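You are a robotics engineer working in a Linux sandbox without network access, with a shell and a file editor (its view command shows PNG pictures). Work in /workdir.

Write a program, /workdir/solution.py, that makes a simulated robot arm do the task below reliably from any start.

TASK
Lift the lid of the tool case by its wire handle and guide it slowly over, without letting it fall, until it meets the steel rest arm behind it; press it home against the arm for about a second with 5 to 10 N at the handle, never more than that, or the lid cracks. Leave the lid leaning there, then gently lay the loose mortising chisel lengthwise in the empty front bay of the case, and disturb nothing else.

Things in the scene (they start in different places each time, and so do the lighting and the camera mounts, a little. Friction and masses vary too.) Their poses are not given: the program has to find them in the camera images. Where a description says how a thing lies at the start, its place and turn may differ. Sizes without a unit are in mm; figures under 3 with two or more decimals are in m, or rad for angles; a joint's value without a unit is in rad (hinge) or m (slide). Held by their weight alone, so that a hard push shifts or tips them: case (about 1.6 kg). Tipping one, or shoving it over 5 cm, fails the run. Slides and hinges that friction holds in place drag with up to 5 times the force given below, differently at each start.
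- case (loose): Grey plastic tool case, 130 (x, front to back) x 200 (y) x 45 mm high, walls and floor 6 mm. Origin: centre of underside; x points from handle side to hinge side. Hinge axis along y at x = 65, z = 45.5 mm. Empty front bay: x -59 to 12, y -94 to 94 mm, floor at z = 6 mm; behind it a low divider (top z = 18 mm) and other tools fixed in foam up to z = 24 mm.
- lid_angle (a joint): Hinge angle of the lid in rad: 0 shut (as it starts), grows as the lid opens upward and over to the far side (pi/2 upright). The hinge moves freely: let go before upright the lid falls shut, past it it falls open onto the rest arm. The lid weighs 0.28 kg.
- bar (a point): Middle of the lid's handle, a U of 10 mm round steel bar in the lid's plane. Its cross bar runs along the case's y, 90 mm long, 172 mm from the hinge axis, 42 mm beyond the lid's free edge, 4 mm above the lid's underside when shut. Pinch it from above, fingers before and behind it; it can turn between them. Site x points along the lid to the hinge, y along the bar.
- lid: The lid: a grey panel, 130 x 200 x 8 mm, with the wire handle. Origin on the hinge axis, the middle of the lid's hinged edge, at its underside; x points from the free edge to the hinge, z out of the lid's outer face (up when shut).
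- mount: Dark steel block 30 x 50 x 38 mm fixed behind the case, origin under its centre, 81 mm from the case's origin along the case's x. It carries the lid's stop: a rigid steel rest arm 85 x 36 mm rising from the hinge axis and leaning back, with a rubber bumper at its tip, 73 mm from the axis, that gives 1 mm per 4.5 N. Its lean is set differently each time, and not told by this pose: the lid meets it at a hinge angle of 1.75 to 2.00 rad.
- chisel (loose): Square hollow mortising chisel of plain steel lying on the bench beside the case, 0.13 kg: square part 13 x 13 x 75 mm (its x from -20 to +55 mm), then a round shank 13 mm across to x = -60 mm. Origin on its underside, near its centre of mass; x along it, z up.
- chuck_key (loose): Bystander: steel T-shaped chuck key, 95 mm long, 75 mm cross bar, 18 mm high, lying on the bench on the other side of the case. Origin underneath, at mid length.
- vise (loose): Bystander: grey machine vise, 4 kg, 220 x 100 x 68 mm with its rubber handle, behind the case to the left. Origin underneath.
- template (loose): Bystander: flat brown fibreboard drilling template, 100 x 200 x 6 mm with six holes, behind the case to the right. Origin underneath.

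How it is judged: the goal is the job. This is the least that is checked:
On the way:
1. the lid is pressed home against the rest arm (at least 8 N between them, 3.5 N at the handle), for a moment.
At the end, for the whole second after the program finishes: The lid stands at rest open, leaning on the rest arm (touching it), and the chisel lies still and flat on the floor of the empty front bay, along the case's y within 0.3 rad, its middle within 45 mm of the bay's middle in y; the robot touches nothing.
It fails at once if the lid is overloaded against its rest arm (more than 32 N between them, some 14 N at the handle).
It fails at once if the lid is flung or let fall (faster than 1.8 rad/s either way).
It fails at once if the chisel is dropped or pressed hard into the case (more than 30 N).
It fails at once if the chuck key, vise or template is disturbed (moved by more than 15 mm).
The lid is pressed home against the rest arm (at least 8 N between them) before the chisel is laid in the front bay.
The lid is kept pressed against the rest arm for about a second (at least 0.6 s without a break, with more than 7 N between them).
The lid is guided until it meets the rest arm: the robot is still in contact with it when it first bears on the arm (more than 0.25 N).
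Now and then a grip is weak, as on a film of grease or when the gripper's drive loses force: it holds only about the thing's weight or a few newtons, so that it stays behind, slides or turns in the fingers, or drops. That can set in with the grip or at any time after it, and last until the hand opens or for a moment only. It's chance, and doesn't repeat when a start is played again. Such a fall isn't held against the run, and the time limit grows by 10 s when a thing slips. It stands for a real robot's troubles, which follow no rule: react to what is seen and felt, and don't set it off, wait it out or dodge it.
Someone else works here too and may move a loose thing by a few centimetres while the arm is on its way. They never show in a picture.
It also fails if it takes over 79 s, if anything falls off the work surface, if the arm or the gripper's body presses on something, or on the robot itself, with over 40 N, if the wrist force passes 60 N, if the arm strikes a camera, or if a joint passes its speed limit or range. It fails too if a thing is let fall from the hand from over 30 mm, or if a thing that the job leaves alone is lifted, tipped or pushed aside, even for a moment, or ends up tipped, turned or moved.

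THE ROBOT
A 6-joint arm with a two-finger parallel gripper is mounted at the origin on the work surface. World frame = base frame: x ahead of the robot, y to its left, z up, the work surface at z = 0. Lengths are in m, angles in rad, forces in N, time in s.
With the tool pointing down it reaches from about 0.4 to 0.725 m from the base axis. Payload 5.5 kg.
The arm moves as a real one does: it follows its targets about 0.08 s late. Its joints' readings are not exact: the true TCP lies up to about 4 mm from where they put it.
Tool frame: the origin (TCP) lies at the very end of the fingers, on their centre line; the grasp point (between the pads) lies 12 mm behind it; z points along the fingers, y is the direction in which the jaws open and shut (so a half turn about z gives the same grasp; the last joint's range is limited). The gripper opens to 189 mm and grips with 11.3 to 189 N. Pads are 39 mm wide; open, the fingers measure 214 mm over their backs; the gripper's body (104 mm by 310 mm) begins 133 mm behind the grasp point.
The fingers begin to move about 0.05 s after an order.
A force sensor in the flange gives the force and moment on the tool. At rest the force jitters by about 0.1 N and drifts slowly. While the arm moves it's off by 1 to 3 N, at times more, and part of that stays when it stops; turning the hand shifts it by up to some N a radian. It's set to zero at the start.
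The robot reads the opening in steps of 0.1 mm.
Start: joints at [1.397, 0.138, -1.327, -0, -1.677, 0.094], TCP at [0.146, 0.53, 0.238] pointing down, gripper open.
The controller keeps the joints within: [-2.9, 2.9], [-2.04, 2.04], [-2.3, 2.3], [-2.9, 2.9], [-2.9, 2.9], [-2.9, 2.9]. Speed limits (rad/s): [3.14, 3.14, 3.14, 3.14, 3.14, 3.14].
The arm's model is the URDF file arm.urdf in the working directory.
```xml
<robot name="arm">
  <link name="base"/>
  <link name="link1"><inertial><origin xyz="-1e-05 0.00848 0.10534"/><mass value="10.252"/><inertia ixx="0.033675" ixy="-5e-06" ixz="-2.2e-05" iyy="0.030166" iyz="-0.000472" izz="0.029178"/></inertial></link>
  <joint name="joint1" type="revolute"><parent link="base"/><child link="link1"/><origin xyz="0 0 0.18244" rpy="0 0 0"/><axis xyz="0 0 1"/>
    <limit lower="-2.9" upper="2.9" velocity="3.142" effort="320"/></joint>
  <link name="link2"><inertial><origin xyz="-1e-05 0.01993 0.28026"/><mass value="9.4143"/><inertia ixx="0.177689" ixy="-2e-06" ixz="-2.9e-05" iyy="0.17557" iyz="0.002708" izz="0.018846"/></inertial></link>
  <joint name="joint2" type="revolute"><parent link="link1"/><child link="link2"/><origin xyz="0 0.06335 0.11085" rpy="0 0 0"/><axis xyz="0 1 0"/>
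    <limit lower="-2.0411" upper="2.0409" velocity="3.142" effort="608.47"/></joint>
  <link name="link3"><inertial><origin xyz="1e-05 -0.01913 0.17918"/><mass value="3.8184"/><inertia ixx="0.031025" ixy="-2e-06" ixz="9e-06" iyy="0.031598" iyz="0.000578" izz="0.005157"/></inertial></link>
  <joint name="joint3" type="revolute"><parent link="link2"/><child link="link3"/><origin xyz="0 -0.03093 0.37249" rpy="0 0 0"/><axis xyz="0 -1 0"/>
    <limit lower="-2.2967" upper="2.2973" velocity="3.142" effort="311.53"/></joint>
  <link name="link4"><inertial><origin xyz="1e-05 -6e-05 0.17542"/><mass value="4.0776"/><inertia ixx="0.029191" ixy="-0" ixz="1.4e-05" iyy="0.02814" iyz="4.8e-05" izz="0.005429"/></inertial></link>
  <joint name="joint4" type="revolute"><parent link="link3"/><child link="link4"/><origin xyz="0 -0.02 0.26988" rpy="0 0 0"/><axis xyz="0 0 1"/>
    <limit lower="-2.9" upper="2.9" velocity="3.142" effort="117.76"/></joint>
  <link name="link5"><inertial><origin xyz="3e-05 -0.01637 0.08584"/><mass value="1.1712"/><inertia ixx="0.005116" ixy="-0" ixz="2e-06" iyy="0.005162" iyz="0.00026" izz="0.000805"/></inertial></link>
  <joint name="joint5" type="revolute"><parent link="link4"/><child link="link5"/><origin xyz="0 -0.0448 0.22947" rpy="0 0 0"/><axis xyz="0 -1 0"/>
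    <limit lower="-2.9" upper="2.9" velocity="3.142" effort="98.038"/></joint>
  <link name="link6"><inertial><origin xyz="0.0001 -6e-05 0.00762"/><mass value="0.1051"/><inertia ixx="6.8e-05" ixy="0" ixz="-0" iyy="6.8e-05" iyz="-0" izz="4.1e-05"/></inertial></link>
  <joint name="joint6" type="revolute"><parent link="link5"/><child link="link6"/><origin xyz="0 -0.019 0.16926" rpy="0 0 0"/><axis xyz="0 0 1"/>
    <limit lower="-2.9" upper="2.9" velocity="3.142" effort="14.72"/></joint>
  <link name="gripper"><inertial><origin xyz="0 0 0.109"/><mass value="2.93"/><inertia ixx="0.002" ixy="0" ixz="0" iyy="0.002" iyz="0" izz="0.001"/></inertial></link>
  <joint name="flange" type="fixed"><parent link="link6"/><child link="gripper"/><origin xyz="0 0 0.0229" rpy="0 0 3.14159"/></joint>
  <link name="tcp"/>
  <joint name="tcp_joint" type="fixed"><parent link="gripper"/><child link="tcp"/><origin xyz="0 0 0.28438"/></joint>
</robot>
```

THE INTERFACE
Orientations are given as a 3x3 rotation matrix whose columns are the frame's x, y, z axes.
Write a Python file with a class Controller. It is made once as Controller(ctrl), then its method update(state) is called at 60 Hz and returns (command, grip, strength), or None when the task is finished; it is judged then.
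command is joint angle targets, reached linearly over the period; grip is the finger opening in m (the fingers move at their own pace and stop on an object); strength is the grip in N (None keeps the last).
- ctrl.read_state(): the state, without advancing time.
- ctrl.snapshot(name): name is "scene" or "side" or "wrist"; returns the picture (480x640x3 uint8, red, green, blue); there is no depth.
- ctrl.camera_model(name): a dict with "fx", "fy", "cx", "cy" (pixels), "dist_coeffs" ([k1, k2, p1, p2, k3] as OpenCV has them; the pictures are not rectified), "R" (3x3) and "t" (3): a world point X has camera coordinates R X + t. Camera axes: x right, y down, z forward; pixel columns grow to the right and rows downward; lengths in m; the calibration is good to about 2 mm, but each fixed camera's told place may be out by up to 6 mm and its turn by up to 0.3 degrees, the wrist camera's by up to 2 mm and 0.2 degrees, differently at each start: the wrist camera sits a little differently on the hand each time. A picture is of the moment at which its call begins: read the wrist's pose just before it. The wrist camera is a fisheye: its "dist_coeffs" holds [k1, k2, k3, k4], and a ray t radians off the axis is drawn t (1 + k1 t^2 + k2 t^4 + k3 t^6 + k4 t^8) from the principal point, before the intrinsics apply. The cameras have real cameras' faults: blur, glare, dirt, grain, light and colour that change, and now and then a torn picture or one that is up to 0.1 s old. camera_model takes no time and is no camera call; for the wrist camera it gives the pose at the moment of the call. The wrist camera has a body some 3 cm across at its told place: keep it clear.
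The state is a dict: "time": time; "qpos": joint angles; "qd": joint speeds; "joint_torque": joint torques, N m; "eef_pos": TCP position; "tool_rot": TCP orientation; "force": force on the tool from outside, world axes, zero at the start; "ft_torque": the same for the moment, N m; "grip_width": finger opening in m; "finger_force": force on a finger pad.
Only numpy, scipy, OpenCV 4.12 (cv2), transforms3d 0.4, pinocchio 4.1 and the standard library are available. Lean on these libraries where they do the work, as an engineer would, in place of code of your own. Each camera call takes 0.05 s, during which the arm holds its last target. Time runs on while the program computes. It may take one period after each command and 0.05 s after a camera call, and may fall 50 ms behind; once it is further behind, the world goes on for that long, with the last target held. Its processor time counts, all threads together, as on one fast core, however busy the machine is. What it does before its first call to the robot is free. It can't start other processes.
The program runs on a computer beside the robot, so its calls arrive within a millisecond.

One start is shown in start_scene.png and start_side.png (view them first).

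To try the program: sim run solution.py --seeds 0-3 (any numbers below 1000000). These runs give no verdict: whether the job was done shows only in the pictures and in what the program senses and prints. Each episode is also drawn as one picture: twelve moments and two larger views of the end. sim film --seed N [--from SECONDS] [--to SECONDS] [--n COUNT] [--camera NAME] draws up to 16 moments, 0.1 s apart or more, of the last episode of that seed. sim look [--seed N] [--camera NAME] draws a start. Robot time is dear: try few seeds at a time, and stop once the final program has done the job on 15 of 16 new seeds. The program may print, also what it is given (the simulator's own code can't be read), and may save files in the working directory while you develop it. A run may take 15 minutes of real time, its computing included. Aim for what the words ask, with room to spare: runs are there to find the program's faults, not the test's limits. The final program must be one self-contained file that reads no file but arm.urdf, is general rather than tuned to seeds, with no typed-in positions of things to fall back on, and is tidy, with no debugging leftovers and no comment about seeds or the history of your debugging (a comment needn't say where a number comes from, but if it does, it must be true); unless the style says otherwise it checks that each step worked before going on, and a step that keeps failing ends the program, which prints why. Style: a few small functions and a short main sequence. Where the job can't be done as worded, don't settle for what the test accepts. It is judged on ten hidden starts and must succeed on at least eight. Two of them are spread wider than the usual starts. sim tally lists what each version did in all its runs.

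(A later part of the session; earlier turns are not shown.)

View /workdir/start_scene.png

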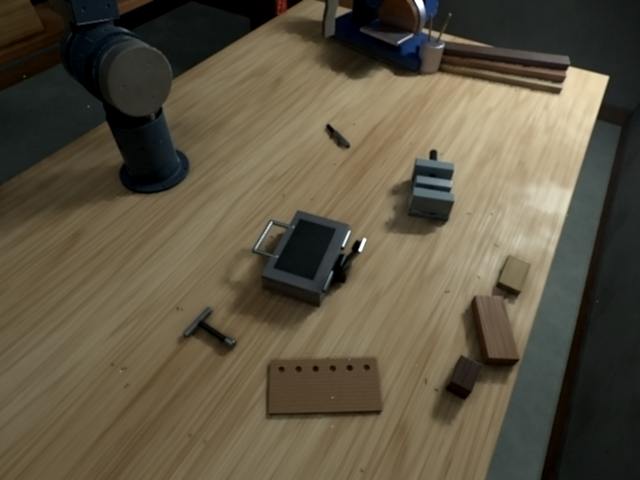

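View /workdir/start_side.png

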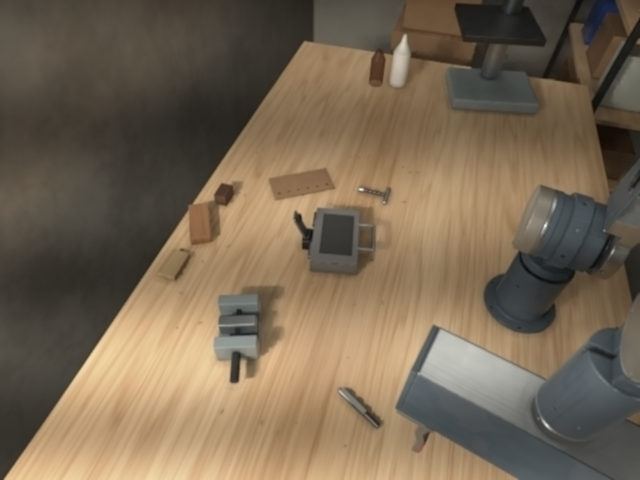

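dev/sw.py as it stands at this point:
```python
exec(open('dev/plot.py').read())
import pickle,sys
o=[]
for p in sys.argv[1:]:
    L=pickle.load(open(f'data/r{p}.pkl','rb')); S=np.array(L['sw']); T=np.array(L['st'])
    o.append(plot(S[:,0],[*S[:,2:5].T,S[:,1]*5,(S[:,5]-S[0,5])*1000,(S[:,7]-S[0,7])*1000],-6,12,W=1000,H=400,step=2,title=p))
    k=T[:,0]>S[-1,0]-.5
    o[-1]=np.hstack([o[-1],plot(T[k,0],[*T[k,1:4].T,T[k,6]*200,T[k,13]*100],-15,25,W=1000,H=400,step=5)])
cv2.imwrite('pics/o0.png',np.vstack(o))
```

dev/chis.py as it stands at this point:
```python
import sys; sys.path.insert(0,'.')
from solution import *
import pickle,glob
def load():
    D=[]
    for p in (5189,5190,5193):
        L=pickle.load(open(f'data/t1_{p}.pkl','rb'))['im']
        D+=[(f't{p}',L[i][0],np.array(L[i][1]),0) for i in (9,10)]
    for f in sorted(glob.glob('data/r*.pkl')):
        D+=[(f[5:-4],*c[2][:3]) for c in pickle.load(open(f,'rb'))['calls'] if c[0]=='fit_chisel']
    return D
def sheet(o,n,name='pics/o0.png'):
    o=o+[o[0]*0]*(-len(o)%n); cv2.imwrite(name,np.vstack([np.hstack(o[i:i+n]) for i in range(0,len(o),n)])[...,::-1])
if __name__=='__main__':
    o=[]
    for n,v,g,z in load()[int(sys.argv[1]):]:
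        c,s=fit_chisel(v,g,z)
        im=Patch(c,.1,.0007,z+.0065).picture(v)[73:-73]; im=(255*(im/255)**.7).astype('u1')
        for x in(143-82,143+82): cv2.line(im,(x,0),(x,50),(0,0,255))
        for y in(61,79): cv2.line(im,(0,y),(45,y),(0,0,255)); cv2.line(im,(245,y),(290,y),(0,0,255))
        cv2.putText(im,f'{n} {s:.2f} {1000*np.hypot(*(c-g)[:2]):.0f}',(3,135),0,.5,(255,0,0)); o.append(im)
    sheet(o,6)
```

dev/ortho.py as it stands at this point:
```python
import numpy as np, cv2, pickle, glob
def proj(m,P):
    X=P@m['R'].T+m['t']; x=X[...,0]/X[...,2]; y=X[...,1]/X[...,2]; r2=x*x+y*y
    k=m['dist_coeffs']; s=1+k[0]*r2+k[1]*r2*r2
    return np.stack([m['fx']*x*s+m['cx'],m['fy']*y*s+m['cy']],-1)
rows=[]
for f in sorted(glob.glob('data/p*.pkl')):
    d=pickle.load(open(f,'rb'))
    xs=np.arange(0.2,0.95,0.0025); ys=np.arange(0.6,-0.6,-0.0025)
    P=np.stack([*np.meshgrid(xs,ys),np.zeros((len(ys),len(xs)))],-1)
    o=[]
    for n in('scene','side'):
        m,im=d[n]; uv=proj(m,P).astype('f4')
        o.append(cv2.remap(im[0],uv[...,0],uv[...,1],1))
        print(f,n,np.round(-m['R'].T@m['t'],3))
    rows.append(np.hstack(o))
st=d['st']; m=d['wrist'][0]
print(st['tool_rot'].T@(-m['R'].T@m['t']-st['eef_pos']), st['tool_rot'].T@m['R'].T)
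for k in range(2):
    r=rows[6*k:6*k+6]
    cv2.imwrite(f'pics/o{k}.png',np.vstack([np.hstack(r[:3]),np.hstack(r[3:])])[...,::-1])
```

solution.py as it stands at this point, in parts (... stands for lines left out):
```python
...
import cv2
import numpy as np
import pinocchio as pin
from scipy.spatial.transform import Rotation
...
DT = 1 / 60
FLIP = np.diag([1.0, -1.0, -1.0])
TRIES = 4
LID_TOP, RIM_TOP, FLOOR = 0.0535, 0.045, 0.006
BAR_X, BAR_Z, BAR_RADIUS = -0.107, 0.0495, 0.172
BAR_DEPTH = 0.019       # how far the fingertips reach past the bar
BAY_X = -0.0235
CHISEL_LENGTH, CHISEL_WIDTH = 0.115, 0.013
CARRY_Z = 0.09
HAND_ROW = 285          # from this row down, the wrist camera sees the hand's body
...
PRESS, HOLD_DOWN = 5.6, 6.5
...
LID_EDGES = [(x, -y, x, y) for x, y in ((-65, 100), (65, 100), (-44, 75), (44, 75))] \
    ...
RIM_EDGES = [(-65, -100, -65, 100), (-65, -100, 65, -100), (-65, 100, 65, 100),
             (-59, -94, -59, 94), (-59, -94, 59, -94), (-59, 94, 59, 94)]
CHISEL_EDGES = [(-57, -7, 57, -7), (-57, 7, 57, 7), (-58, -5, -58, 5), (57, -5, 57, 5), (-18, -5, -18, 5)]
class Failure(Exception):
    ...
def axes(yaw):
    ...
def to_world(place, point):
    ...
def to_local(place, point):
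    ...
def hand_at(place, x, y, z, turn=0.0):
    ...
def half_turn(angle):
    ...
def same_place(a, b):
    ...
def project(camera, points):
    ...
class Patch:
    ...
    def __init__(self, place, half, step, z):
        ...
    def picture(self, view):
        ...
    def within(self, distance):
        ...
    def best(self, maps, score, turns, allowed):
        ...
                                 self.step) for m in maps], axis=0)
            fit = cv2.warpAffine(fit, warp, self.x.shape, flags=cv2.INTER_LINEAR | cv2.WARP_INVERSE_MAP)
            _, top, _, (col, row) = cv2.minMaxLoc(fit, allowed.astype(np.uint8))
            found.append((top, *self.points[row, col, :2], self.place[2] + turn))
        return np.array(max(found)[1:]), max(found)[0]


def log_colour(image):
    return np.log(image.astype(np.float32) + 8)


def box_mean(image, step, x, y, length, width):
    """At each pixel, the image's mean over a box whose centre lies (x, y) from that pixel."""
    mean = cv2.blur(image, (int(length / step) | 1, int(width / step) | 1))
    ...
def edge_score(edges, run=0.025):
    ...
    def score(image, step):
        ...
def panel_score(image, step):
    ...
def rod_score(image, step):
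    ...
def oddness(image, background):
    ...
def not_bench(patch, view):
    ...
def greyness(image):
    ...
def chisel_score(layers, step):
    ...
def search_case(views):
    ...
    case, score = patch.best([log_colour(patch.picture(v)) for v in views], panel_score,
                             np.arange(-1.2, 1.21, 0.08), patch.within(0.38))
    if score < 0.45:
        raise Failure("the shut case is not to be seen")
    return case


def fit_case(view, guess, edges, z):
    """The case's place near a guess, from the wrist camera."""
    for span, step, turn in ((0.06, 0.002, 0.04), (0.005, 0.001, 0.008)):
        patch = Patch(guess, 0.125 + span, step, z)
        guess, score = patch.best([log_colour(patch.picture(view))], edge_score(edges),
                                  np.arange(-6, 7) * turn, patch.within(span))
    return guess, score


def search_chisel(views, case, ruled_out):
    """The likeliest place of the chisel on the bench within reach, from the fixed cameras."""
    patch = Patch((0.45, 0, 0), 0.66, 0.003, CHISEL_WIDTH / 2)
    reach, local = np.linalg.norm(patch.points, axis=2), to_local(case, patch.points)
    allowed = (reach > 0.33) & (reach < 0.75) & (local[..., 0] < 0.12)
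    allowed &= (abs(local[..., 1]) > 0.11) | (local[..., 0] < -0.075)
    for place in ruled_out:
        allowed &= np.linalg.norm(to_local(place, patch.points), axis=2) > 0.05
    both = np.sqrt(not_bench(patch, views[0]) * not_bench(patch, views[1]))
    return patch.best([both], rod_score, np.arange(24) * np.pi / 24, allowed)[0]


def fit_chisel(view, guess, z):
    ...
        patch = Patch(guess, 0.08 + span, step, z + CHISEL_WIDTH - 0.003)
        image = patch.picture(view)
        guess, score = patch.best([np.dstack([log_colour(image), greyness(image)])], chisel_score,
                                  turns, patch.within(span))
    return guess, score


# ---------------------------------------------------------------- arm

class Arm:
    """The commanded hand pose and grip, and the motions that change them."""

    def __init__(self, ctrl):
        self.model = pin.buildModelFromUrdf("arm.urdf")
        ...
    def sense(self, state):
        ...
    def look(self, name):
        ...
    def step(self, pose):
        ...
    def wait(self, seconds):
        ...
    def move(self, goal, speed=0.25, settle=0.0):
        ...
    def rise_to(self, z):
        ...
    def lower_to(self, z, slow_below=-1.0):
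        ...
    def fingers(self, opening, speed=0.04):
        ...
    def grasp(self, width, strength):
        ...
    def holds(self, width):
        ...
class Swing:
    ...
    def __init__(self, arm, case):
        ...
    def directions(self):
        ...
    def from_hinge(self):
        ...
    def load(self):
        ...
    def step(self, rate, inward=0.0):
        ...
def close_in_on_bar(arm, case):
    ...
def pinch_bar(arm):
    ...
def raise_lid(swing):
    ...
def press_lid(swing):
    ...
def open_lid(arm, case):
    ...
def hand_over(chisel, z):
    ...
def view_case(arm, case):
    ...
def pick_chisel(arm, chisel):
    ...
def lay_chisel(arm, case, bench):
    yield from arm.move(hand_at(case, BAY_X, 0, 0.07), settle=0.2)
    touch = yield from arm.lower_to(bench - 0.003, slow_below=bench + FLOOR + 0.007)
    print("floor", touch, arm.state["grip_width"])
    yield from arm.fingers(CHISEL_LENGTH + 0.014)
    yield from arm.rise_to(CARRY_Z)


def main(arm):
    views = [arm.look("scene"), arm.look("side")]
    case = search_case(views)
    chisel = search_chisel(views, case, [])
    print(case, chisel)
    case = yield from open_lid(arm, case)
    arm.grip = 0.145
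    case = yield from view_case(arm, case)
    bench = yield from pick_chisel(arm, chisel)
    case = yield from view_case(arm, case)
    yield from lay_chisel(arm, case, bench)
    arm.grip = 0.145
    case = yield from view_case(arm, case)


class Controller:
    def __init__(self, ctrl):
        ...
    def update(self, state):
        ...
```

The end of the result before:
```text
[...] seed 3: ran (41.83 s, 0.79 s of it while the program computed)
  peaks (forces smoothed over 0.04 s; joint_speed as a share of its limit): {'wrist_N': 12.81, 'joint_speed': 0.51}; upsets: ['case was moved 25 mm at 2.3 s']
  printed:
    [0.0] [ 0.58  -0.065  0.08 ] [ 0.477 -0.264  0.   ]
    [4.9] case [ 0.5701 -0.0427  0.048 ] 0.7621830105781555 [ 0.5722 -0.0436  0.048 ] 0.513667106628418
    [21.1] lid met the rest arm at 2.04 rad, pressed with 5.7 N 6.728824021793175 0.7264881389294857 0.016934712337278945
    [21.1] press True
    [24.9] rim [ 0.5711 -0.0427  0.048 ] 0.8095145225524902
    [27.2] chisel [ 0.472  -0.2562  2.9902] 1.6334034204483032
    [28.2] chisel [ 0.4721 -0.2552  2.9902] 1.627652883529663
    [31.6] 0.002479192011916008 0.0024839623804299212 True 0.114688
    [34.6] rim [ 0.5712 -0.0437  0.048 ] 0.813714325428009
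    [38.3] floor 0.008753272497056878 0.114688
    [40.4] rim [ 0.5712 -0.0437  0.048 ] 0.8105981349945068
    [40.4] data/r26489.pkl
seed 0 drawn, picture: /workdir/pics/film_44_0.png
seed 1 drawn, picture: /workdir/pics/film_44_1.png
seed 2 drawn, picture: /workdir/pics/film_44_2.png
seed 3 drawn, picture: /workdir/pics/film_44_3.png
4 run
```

```bash
cd /workdir; python3 dev/sw.py 26484 26486 26490 26489; python3 - <<'E'
import sys; sys.path.insert(0,'dev')
from chis import *
o=[]
for p in (26484,26486,26490,26489):
    L=pickle.load(open(f'data/r{p}.pkl','rb')); c=[c for c in L['calls'] if c[0]=='fit_case'][0][3][0]
    for n,t,pose,v in L['im'][-9:][-3:]+[i for i in L['im'] if i[0]=='wrist'][2:3]+L['im'][5:7]:
        im=Patch(c,.15,.001,.0125).picture(v); o.append((255*(im/255)**.6).astype('u1'))
sheet(o,6,'pics/o1.png')
E
```

View /workdir/pics/o0.png

View /workdir/pics/o1.png

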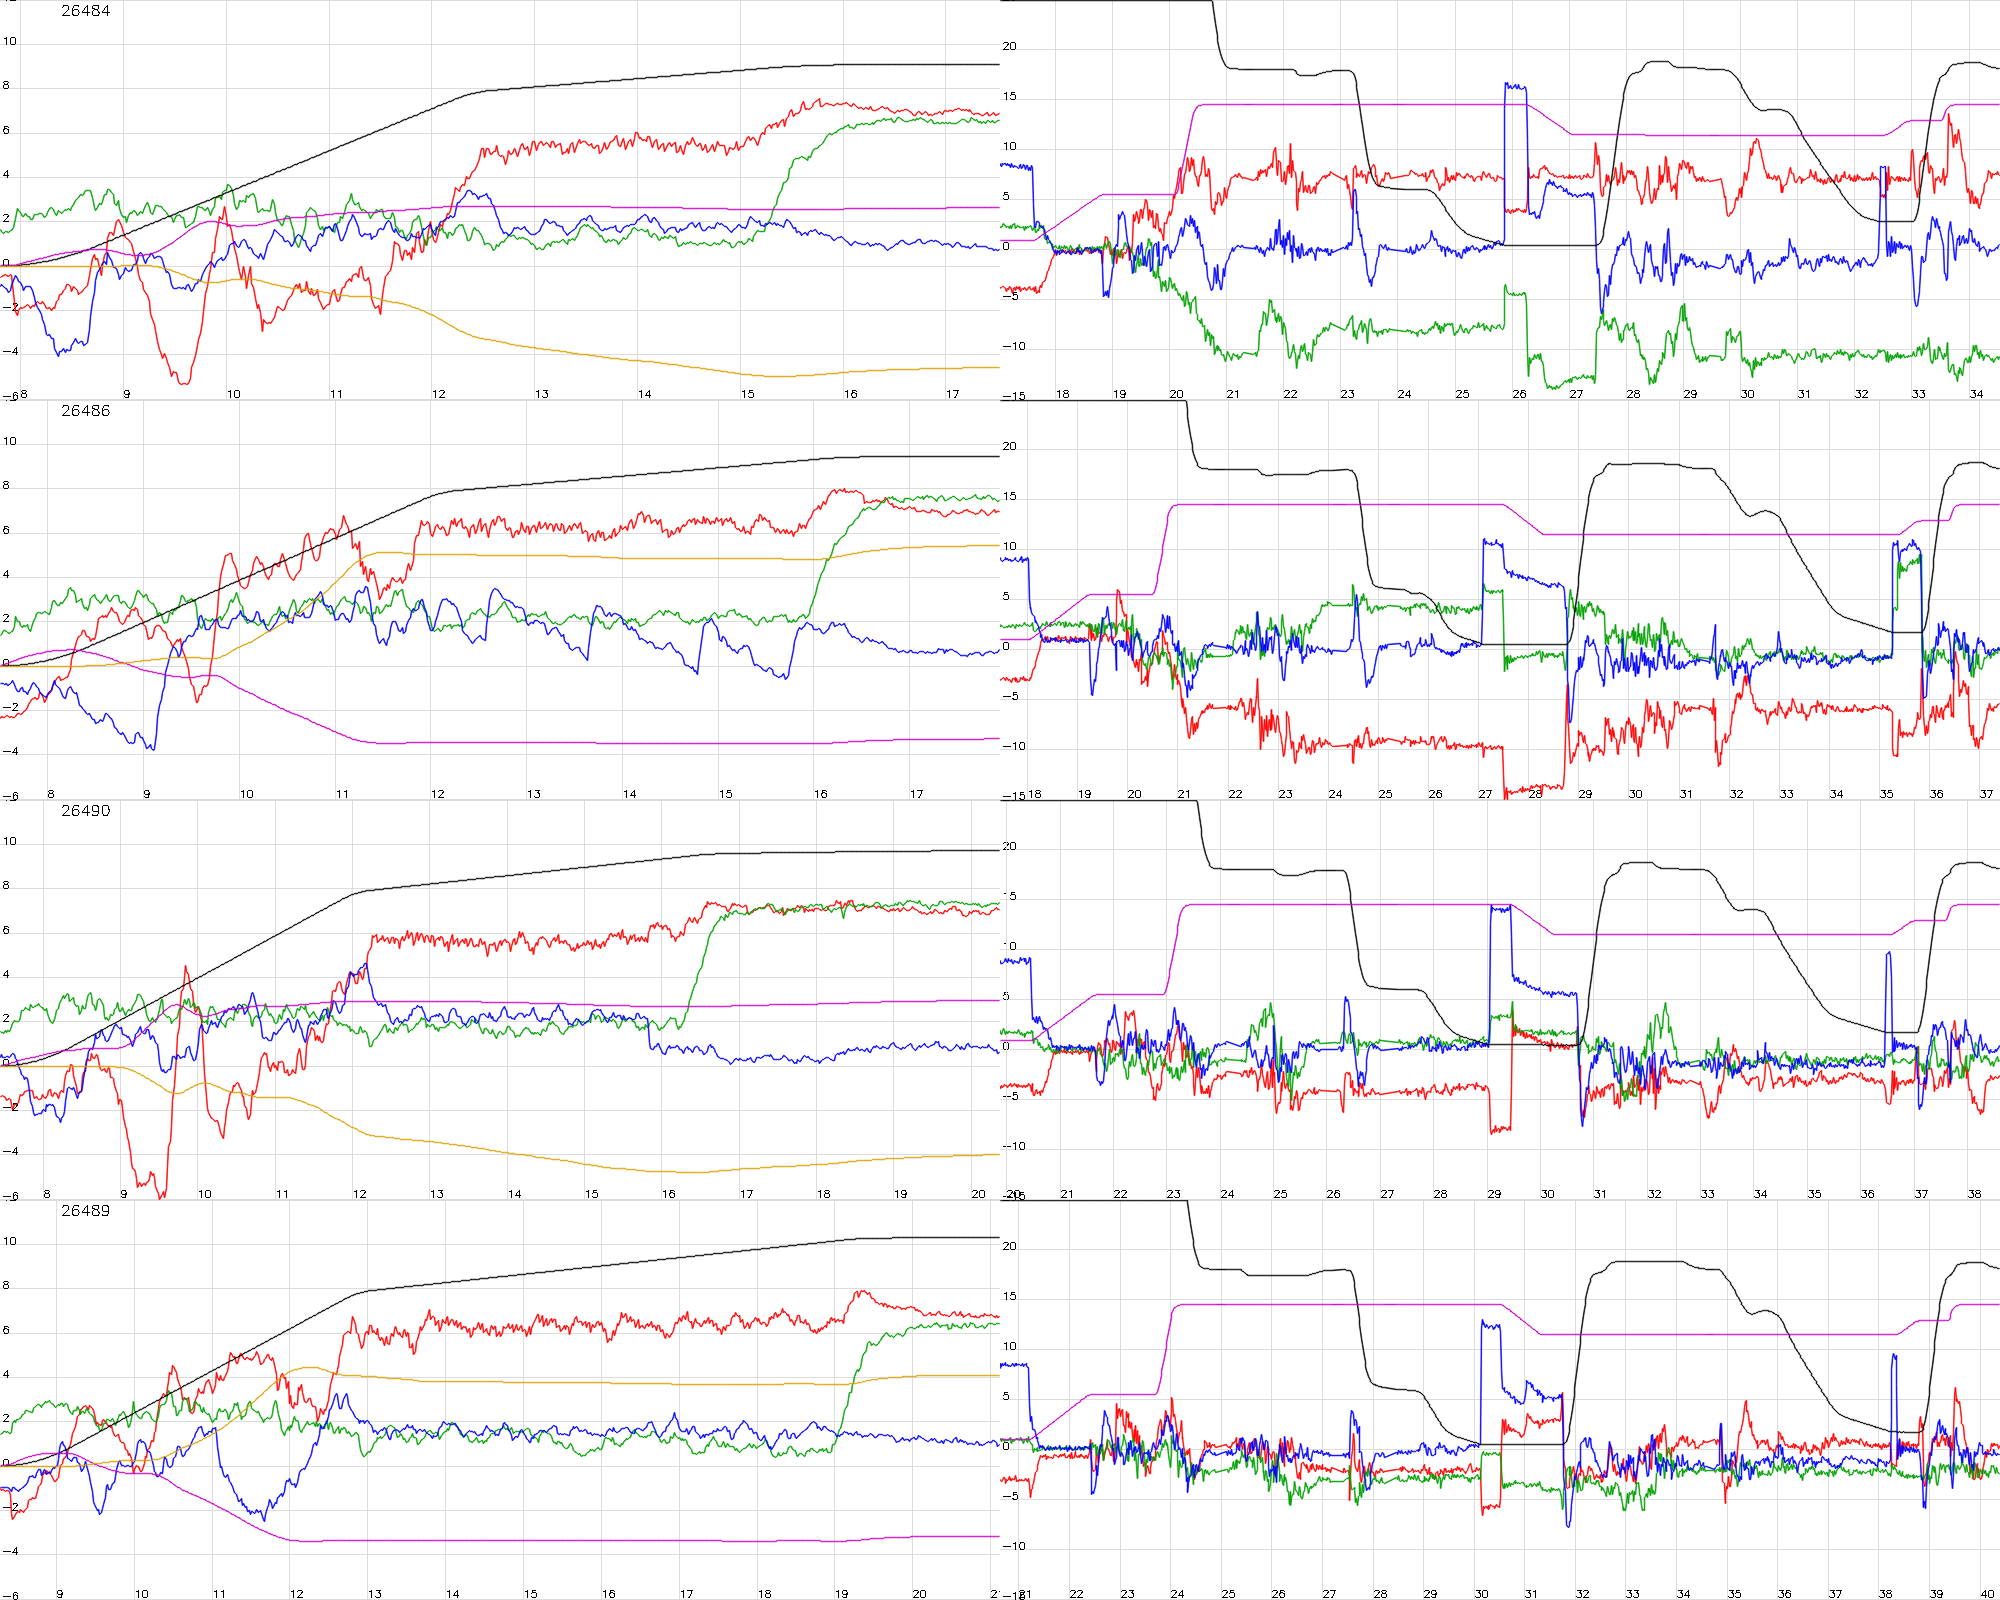

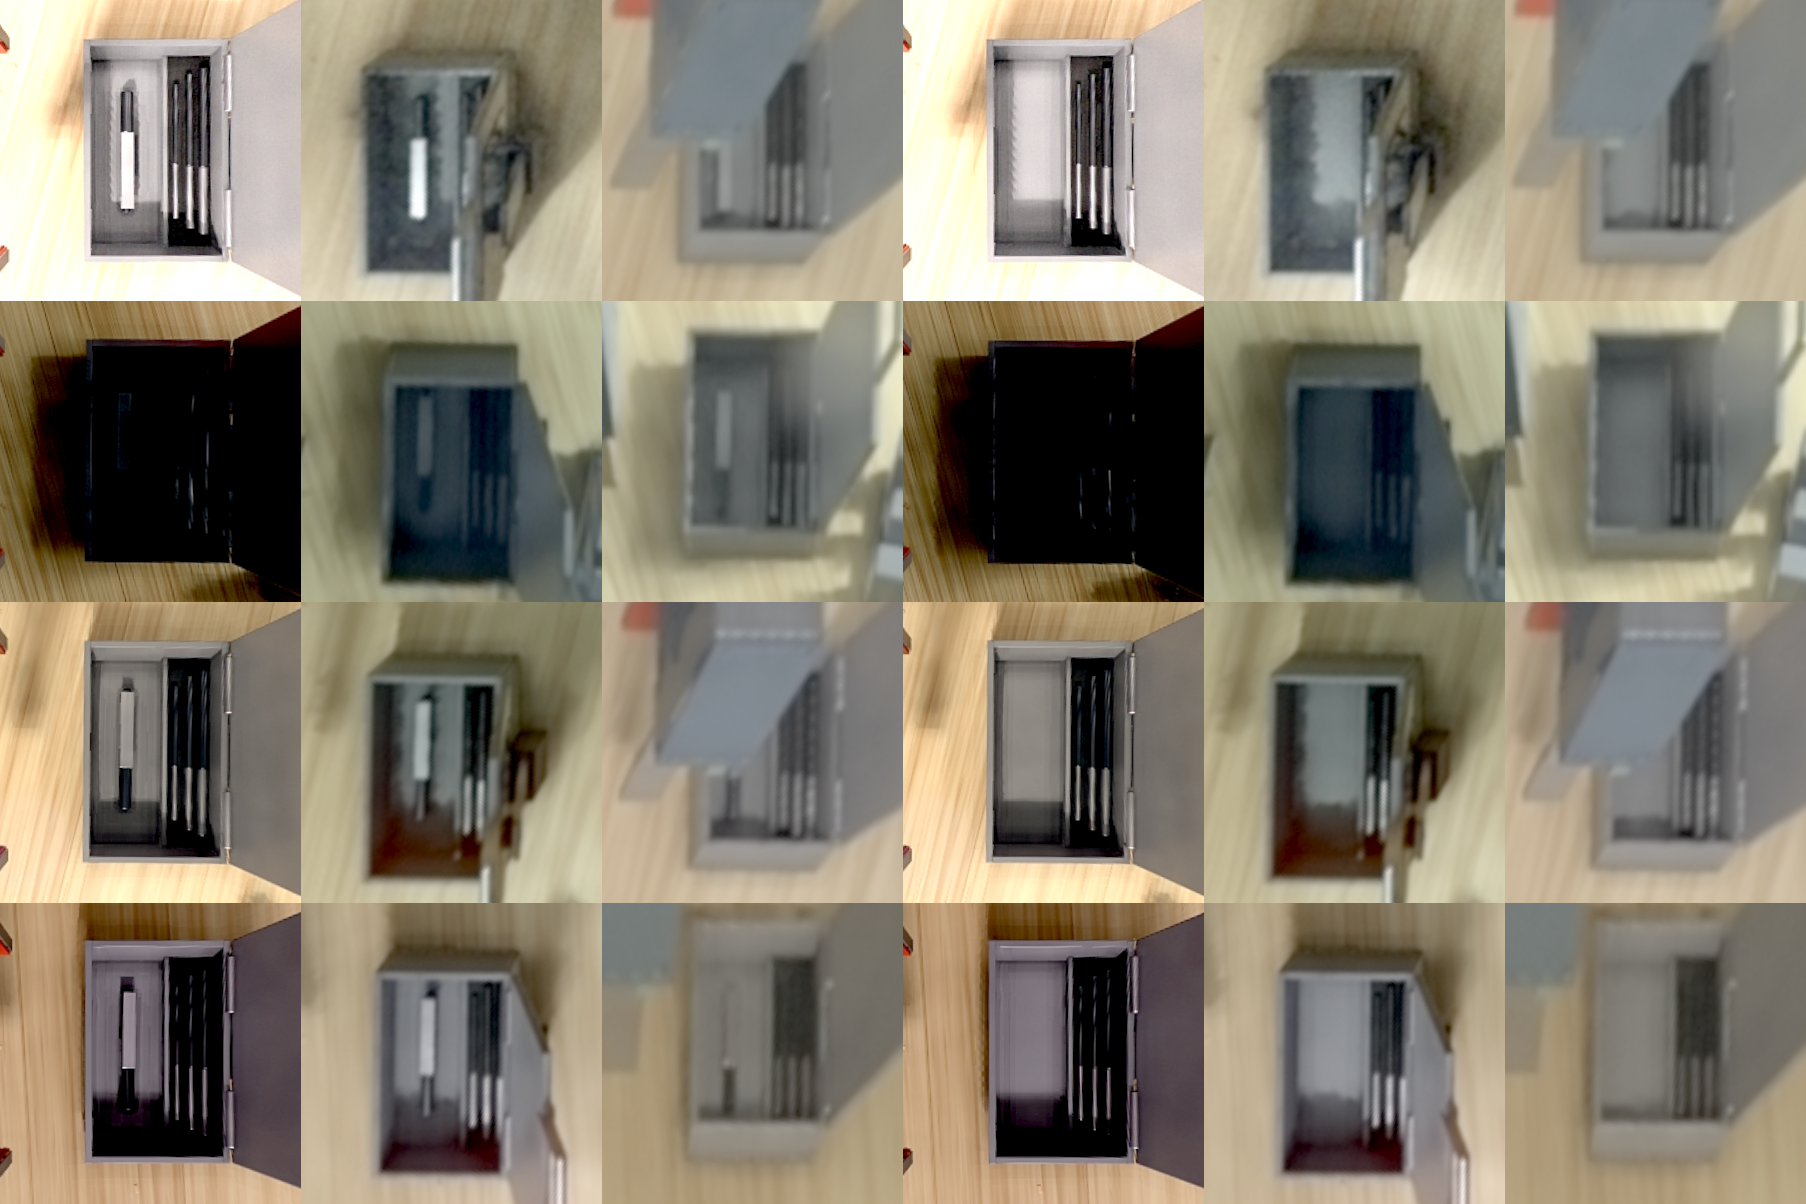

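```bash
cd /workdir; python3 - <<'E'
import pickle,numpy as np
np.set_printoptions(suppress=True,linewidth=200,precision=4)
T=np.array(pickle.load(open('data/r26484.pkl','rb'))['st'])
k=(T[:,0]>26.8)&(T[:,0]<33); print(T[k][::10][:,[0,1,2,3,6,9,13,14]])
E
sim film --seed 0 --from 26.5 --to 33 --n 9 --camera wrist
```

```text
[[ 26.8083   7.3496 -13.9528   6.3247   0.0021   0.0041   0.1247   3.1567]
 [ 26.975    7.2302 -13.2048   5.7483   0.0021   0.0041   0.118    2.8486]
 [ 27.1417   7.2183 -13.02     5.2223   0.0021   0.0041   0.1147  25.2376]
 [ 27.3083   7.2062 -12.9752   5.4205   0.0021   0.0041   0.1147  25.2394]
 [ 27.475    9.878   -8.3713  -1.0208   0.0021   0.0071   0.1147  25.2191]
 [ 27.6417   6.4345  -7.4213  -3.494    0.0147   0.032    0.1147  24.9998]
 [ 27.8083   8.1621  -7.163   -0.5308   0.0497   0.0688   0.1147  24.9992]
 [ 27.975    6.9432  -8.168    0.3643   0.0799   0.0888   0.1147  24.9983]
 [ 28.1417   7.21    -8.6274  -1.5729   0.0883   0.09     0.1147  24.9991]
 [ 28.3083   5.1601 -11.0213  -2.2859   0.0912   0.09     0.1148  11.8572]
 [ 28.475    5.2133 -13.4152  -1.8058   0.0942   0.09     0.1144  24.9925]
 [ 28.6417   6.7425 -10.3069  -2.0237   0.0944   0.09     0.1144  24.9892]
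 [ 28.8083   6.0875  -9.2453  -2.2995   0.0922   0.09     0.1144  24.9914]
 [ 28.975    8.7782  -5.6355  -1.0583   0.0913   0.09     0.1144  24.9967]
 [ 29.1417   8.1457  -9.1143  -1.121    0.0912   0.09     0.1144  24.9997]
 [ 29.3083   6.8342 -11.0751  -1.3594   0.0906   0.09     0.1144  24.9982]
 [ 29.625    6.9941 -10.6899  -1.9357   0.0901   0.09     0.1144  24.9977]
 [ 29.7917   3.3243  -8.2377  -1.0082   0.0895   0.088    0.1144  24.9992]
 [ 29.9583   5.3047  -8.6253  -1.748    0.0848   0.0812   0.1144  25.0002]
 [ 30.125    7.585  -10.9977  -0.0707   0.0766   0.0736   0.1144  24.9994]
 [ 30.2917  11.0408 -11.2409  -2.3416   0.0705   0.0701   0.1144  24.9985]
 [ 30.4583   7.5163 -10.9156  -1.6304   0.0699   0.07     0.1144  24.9991]
 [ 30.625    6.9102 -10.9452  -1.7372   0.07     0.0694   0.1144  24.9981]
 [ 30.7917   6.5401 -10.1138  -0.71     0.0693   0.0643   0.1144  24.9971]
 [ 30.9583   6.6628 -11.1654  -0.0902   0.0639   0.0577   0.1144  24.9989]
 [ 31.125    7.0298 -10.9223  -1.2616   0.0552   0.051    0.1144  24.997 ]
 [ 31.2917   7.0448  -9.98    -2.0869   0.0477   0.0443   0.1144  24.9956]
 [ 31.4583   6.5504 -10.3997  -0.7506   0.0407   0.0377   0.1144  24.9976]
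 [ 31.625    6.7727 -10.5576  -0.6928   0.0339   0.031    0.1144  24.9991]
 [ 31.7917   7.3848 -10.3136  -1.4016   0.0272   0.0243   0.1144  24.9982]
 [ 31.9583   6.9633 -10.4733  -1.9044   0.0208   0.0188   0.1144  24.998 ]
 [ 32.125    7.0997 -10.4887  -1.1232   0.0169   0.0159   0.1144  24.9982]
 [ 32.2917   7.3101 -10.7432  -1.4485   0.015    0.0144   0.1144  24.9974]
 [ 32.4583   5.4319 -10.1278   8.2938   0.0139   0.0139   0.1144  25.0024]
 [ 32.625    6.9625 -10.5836  -0.6845   0.0138   0.0139   0.117    0.    ]
 [ 32.7917   6.7898 -10.9275   0.4958   0.0138   0.0139   0.1235   0.    ]
 [ 32.9583   7.2497 -10.7619  -0.0792   0.0138   0.0175   0.1286   0.    ]]
picture: /workdir/pics/part_2_0.png
```

```bash
cd /workdir; python3 - <<'E'
s=open('solution.py').read()
a=s.index("def fit_case"); b=s.index("def search_chisel")
s=s[:a]+'''def fit_case(view, guess, edges, z):
    """The case's place near a guess, from the wrist camera."""
    def fit(place, span, step, turn):
        patch = Patch(place, 0.125 + span, step, z)
        return patch.best([log_colour(patch.picture(view), 3)], edge_score(edges),
                          np.arange(-6, 7) * turn, patch.within(span))
    starts = guess, fit(guess, 0.06, 0.0015, 0.04)[0]
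    return max((fit(start, 0.006, 0.001, 0.008) for start in starts), key=lambda found: found[1])[0]


def lid_is_shut(view, case):
    patch = Patch(case, 0.13, 0.003, LID_TOP)
    return patch.best([log_colour(patch.picture(view))], panel_score, [0], patch.within(0.012))[1] > 0.55


'''+s[b:]
s=s.replace("""def log_colour(image):
    return np.log(image.astype(np.float32) + 8)""","""def log_colour(image, black=8):
    return np.log(image.astype(np.float32) + black)""")
s=s.replace('''# ---------------------------------------------------------------- arm''','''def chisel_in_case(before, after):
    """The chisel's place, or None, from what has changed between two (case, views) sightings."""
    patches = [Patch(case, 0.17, 0.002, FLOOR + CHISEL_WIDTH) for case, _ in (before, after)]
    inside = (abs(patches[1].x) < 0.065) & (abs(patches[1].y) < 0.1)
    found = []
    for pair in zip(before[1], after[1]):
        old, new = [log_colour(p.picture(view), 3).mean(axis=2) for p, view in zip(patches, pair)]
        change = np.tanh(6 * abs(new - old - cv2.medianBlur(np.uint8(np.clip(128+50*(new - old),0,255)),31).astype('f4')/50+128/50))
        found.append(patches[1].best([change], rod_score, np.arange(48) * np.pi / 48, inside))
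    return found


# ---------------------------------------------------------------- arm''')
open('solution.py','w').write(s)
from solution import *
import pickle,glob,time
np.set_printoptions(suppress=True,linewidth=200,precision=3)
def ps(view,case):
    patch = Patch(case, 0.13, 0.003, LID_TOP)
    return round(patch.best([log_colour(patch.picture(view))], panel_score, [0], patch.within(0.012))[1],2)
for p in (26484,26486,26490,26489):
    L=pickle.load(open(f'data/r{p}.pkl','rb')); C=[c for c in L['calls'] if c[0]=='fit_case']; case=C[0][3][0]
    for c in C: t=time.process_time(); print(p,fit_case(c[2][0],case+[.02,.01,0],*c[2][2:]),fit_case(c[2][0],case,*c[2][2:]),time.process_time()-t)
    I=[i[3] for i in L['im']]
    print('open',ps(I[-2],case),ps(I[-3],case))
    for nm,a,b in (('yes',I[4:6],I[-3:-1]),('no',I[4:6],I[-6:-4])):
        print(nm,[(to_local(case,[*f[0][:2],0])[:2],round(half_turn(f[0][2]-case[2]-np.pi/2),2),round(f[1],2)) for f in chisel_in_case((case,a),(case,b))])
    print('empty bench',[round(fit_chisel(I[2],to_world(case,[x,y,0]),0)[1],2) for x,y in((-.2,0),(-.2,.1),(-.1,.25),(-.1,.35),(-.08,0))])
for f in sorted(glob.glob('data/p*.pkl')):
    d=pickle.load(open(f,'rb')); v=[(d[n][0],d[n][1][0]) for n in('scene','side')]
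    c=search_case(v); print(f,ps(v[0],c),search_chisel(v,c,[]))
E
```

```text
26484 [ 0.573 -0.012 -0.288] [ 0.573 -0.012 -0.288] 0.6750632639999998
26484 [ 0.574 -0.012 -0.288] [ 0.574 -0.012 -0.288] 0.47690769200000016
26484 [ 0.573 -0.012 -0.288] [ 0.574 -0.011 -0.288] 0.4489069130000001
26484 [ 0.573 -0.012 -0.288] [ 0.573 -0.011 -0.288] 0.53996792
26484 [ 0.573 -0.012 -0.288] [ 0.574 -0.011 -0.288] 0.4139217529999999
open 0.15 0.26
yes [(array([-0.024, -0.014]), np.float64(0.07), 0.37), (array([-0.018, -0.014]), np.float64(-0.13), 0.29)]
no [(array([0.032, 0.096]), np.float64(-1.51), 0.28), (array([-0.064,  0.066]), np.float64(0.0), 0.08)]
empty bench [0.25, 0.25, 0.44, 0.45, 0.92]
26486 [0.581 0.117 0.256] [0.582 0.117 0.256] 0.5118828629999994
26486 [0.581 0.117 0.256] [0.581 0.117 0.256] 0.5055073270000001
26486 [0.582 0.118 0.264] [0.582 0.119 0.264] 0.41758241999999957
26486 [0.577 0.117 0.264] [0.577 0.117 0.264] 0.46128573900000003
26486 [0.583 0.117 0.272] [0.583 0.118 0.272] 0.4699614279999995
open 0.42 0.31
yes [(array([-0.028, -0.02 ]), np.float64(0.0), 0.2), (array([0.054, 0.09 ]), np.float64(-0.13), 0.19)]
no [(array([-0.062, -0.028]), np.float64(0.0), 0.51), (array([ 0.008, -0.064]), np.float64(-1.57), 0.15)]
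empty bench [0.66, 0.32, 0.75, 0.36, 1.22]
26490 [ 0.601  0.046 -0.256] [ 0.601  0.047 -0.256] 0.7483485429999988
26490 [ 0.601  0.048 -0.264] [ 0.601  0.047 -0.248] 0.7519768000000013
26490 [ 0.6    0.047 -0.256] [ 0.6    0.047 -0.256] 0.40967052499999923
26490 [ 0.601  0.047 -0.256] [ 0.6    0.047 -0.256] 0.49481585700000075
26490 [ 0.6    0.047 -0.256] [ 0.6    0.048 -0.248] 0.45173551199999906
open 0.13 0.35
yes [(array([-0.024, -0.022]), np.float64(0.0), 0.33), (array([-0.014, -0.018]), np.float64(0.0), 0.42)]
no [(array([-0.056, -0.036]), np.float64(0.0), 0.38), (array([-0.062, -0.02 ]), np.float64(0.0), 0.18)]
empty bench [0.37, 0.35, 0.83, 0.33, 0.96]
26489 [ 0.57  -0.043  0.04 ] [ 0.57  -0.043  0.04 ] 0.5637711590000016
26489 [ 0.573 -0.043  0.056] [ 0.571 -0.043  0.056] 0.5572521350000024
26489 [ 0.565 -0.043  0.048] [ 0.571 -0.043  0.048] 0.46204911899999956
26489 [ 0.571 -0.043  0.048] [ 0.571 -0.043  0.048] 0.47732589099999956
26489 [ 0.571 -0.043  0.048] [ 0.571 -0.043  0.048] 0.43396944699999906
open 0.17 0.3
yes [(array([-0.064, -0.036]), np.float64(0.07), 0.3), (array([-0.02 , -0.022]), np.float64(0.07), 0.54)]
no [(array([-0.064, -0.036]), np.float64(0.07), 0.29), (array([-0.012,  0.096]), np.float64(-1.57), 0.11)]
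empty bench [0.41, 0.36, 0.91, 1.33, 1.18]
data/p0_1164.pkl 0.94 [ 0.447 -0.222  0.262]
data/p10_3599.pkl 0.9 [ 0.405 -0.222  2.487]
data/p11_3603.pkl 0.91 [0.372 0.387 2.094]
data/p1_1163.pkl 0.93 [ 0.477 -0.264  0.   ]
data/p2_1162.pkl 0.95 [ 0.474 -0.381  0.785]
data/p3_1161.pkl 0.63 [ 0.375 -0.216  1.571]
data/p4_2349.pkl 0.91 [ 0.486 -0.171  1.963]
data/p5_2375.pkl 0.92 [0.363 0.372 2.094]
data/p6_2383.pkl 0.79 [0.405 0.39  0.916]
data/p7_2386.pkl 0.44 [ 0.477 -0.201  1.309]
data/p8_3495.pkl 0.79 [0.468 0.252 0.654]
data/p9_3547.pkl 0.96 [0.519 0.339 0.   ]
```

```bash
cd /workdir; python3 - <<'E'
s=open('solution.py').read()
open('dev/t3.py','w').write(s+'''
def main(arm):
    views = [arm.look("scene"), arm.look("side")]
    case = search_case(views)
    chisel = search_chisel(views, case, [])
    key = search_chisel(views, case, [chisel, chisel+[.05*np.cos(chisel[2]),.05*np.sin(chisel[2]),0], chisel-[.05*np.cos(chisel[2]),.05*np.sin(chisel[2]),0]])
    arm.grip=.145
    yield from arm.move(hand_over(key, .25),speed=.4)
    yield from arm.move(hand_over(key, .1), settle=0.3)
    fit_chisel(arm.look("wrist"), key, 0)
'''+open('dev/tail.py').read().replace("data/r{","data/k{"))
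E
sim run dev/t3.py --seeds 19-26 | grep -v -e peaks -e drawn -e printed -e data/; cat > dev/key.py <<'E'
import sys; sys.path.insert(0,'dev')
from chis import *
import solution
o=[]
for f in sorted(glob.glob('data/k*.pkl')):
    v,g,z=[c for c in pickle.load(open(f,'rb'))['calls'] if c[0]=='fit_chisel'][0][2]
    c,s=fit_chisel(v,g,z)
    im=Patch(c,.1,.0007,z+.0065).picture(v); im=(255*(im/255)**.7).astype('u1')
    cv2.putText(im,f'{f[5:-4]} {s:.2f}',(3,20),0,.5,(255,0,0)); o.append(im)
sheet(o,4)
print([round(fit_chisel(v,g,z)[1],2) for n,v,g,z in load()])
E
python3 dev/key.py; python3 - <<'E'
from solution import *
import pickle,glob
np.set_printoptions(suppress=True,linewidth=200,precision=3)
V=[]
for f in sorted(glob.glob('data/[rk]*.pkl')):
    V+=[c[2][0] for c in pickle.load(open(f,'rb'))['calls'] if c[0]=='search_case']
import solution
b=Patch.best
def bb(s,*a):
    r=b(s,*a); sc.append(r[1]); return r
Patch.best=bb
for v in V:
    sc=[]; c=search_case(v); ch=search_chisel(v,c,[]); d=np.array([np.cos(ch[2]),np.sin(ch[2]),0])*.05; k=search_chisel(v,c,[ch,ch+d,ch-d]); print(c,ch,k,np.array(sc))
E
```

View /workdir/pics/o0.png

```text
seed 19: ran (7.14 s, 1.06 s of it while the program computed)
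seed 20: ran (5.57 s, 1.4 s of it while the program computed)
seed 21: ran (6.29 s, 1.49 s of it while the program computed)
seed 22: ran (6.67 s, 0.89 s of it while the program computed)
seed 23: ran (4.86 s, 0.91 s of it while the program computed)
seed 24: ran (5.69 s, 1.41 s of it while the program computed)
seed 25: ran (5.06 s, 1.09 s of it while the program computed)
seed 26: ran (5.15 s, 0.95 s of it while the program computed)
8 run
[0.92, 0.89, 1.79, 1.48, 1.23, 1.56, 1.76, 1.77, 1.67, 1.61, 1.58, 1.61, 1.73, 1.74, 1.32, 1.36, 1.78, 1.75, 1.56, 1.52, 1.43, 1.52, 1.36, 1.38, 1.78, 1.75, 1.28, 1.35, 1.03, 1.03, 1.09, 0.86, 1.79, 1.6, 1.63, 1.63, 1.45, 1.36, 1.63, 1.64, 1.52, 1.55, 1.44, 1.47, 1.62, 1.65]
[ 0.575  0.06  -0.24 ] [0.444 0.414 2.487] [ 0.435 -0.231  2.88 ] [0.686 0.385 0.172]
[ 0.625 -0.06  -0.24 ] [0.492 0.312 0.654] [ 0.429 -0.309  1.833] [0.83  0.436 0.175]
[0.57  0.035 0.   ] [0.411 0.348 1.309] [0.615 0.33  1.571] [0.879 0.444 0.212]
[ 0.595 -0.055  0.08 ] [0.54  0.336 2.225] [ 0.444 -0.252  0.   ] [0.853 0.345 0.213]
[ 0.555 -0.045 -0.24 ] [ 0.51  -0.24   1.963] [0.477 0.336 0.262] [0.873 0.421 0.197]
[ 0.595 -0.09   0.   ] [ 0.534 -0.363  2.356] [0.678 0.285 1.833] [0.897 0.429 0.297]
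[ 0.51  -0.135 -0.08 ] [ 0.456 -0.411  2.094] [0.447 0.279 0.524] [0.929 0.418 0.193]
[ 0.58  -0.035  0.16 ] [0.534 0.231 0.131] [-0.054  0.504  1.178] [0.944 0.458 0.163]
[ 0.555  0.045 -0.16 ] [ 0.477 -0.201  1.309] [0.432 0.306 2.356] [0.671 0.553 0.247]
[0.53  0.075 0.24 ] [0.468 0.252 0.654] [ 0.429 -0.309  0.   ] [0.826 0.324 0.171]
[0.56 0.05 0.16] [0.519 0.339 0.   ] [ 0.555 -0.222  1.571] [0.887 0.44  0.137]
[ 0.615 -0.11  -0.24 ] [ 0.405 -0.222  2.487] [0.402 0.252 1.309] [0.889 0.421 0.152]
[ 0.63 -0.07 -0.24] [0.375 0.387 2.094] [ 0.474 -0.303  0.262] [0.843 0.343 0.156]
[ 0.61  0.09 -0.16] [ 0.585 -0.276  0.916] [0.414 0.294 0.262] [0.903 0.356 0.153]
[ 0.575  0.055 -0.16 ] [ 0.513 -0.141  0.393] [0.459 0.324 3.011] [0.95  0.342 0.201]
[0.525 0.045 0.24 ] [0.387 0.381 1.44 ] [ 0.474 -0.306  3.011] [0.888 0.463 0.182]
[ 0.52  -0.075 -0.32 ] [0.486 0.201 1.571] [ 0.45  -0.258  1.963] [0.854 0.456 0.116]
[ 0.6   0.06 -0.08] [ 0.498 -0.288  1.571] [0.432 0.27  0.   ] [0.883 0.486 0.143]
[ 0.58 -0.11 -0.08] [0.42  0.207 2.225] [ 0.495 -0.333  3.011] [0.706 0.458 0.145]
[ 0.56  0.   -0.24] [0.468 0.312 0.785] [-0.048  0.519  1.702] [0.876 0.294 0.172]
[ 0.565 -0.005 -0.32 ] [ 0.375 -0.216  1.571] [0.51  0.33  2.618] [0.797 0.49  0.178]
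[0.58 0.12 0.24] [ 0.474 -0.378  0.785] [-0.039  0.597  1.571] [0.916 0.367 0.161]
[ 0.58  -0.065  0.08 ] [ 0.477 -0.264  0.   ] [0.453 0.258 0.393] [0.943 0.25  0.219]
[ 0.565 -0.005 -0.32 ] [ 0.375 -0.216  1.571] [0.51  0.33  2.618] [0.797 0.49  0.178]
[0.58 0.12 0.24] [ 0.474 -0.378  0.785] [-0.039  0.597  1.571] [0.916 0.367 0.161]
[ 0.58  -0.065  0.08 ] [ 0.477 -0.264  0.   ] [0.453 0.258 0.393] [0.943 0.25  0.219]
[ 0.585  0.065 -0.24 ] [ 0.447 -0.222  0.262] [0.51  0.309 2.618] [0.866 0.29  0.246]
[ 0.58  -0.065  0.08 ] [ 0.477 -0.264  0.   ] [0.453 0.258 0.393] [0.943 0.25  0.219]
[ 0.625 -0.105 -0.24 ] [ 0.483 -0.168  1.963] [0.471 0.276 0.524] [0.903 0.305 0.204]
[ 0.565  0.02  -0.16 ] [0.363 0.372 2.094] [ 0.366 -0.222  1.309] [0.906 0.509 0.178]
[ 0.54   0.005 -0.08 ] [0.405 0.39  0.916] [ 0.438 -0.306  1.963] [0.869 0.354 0.181]
```

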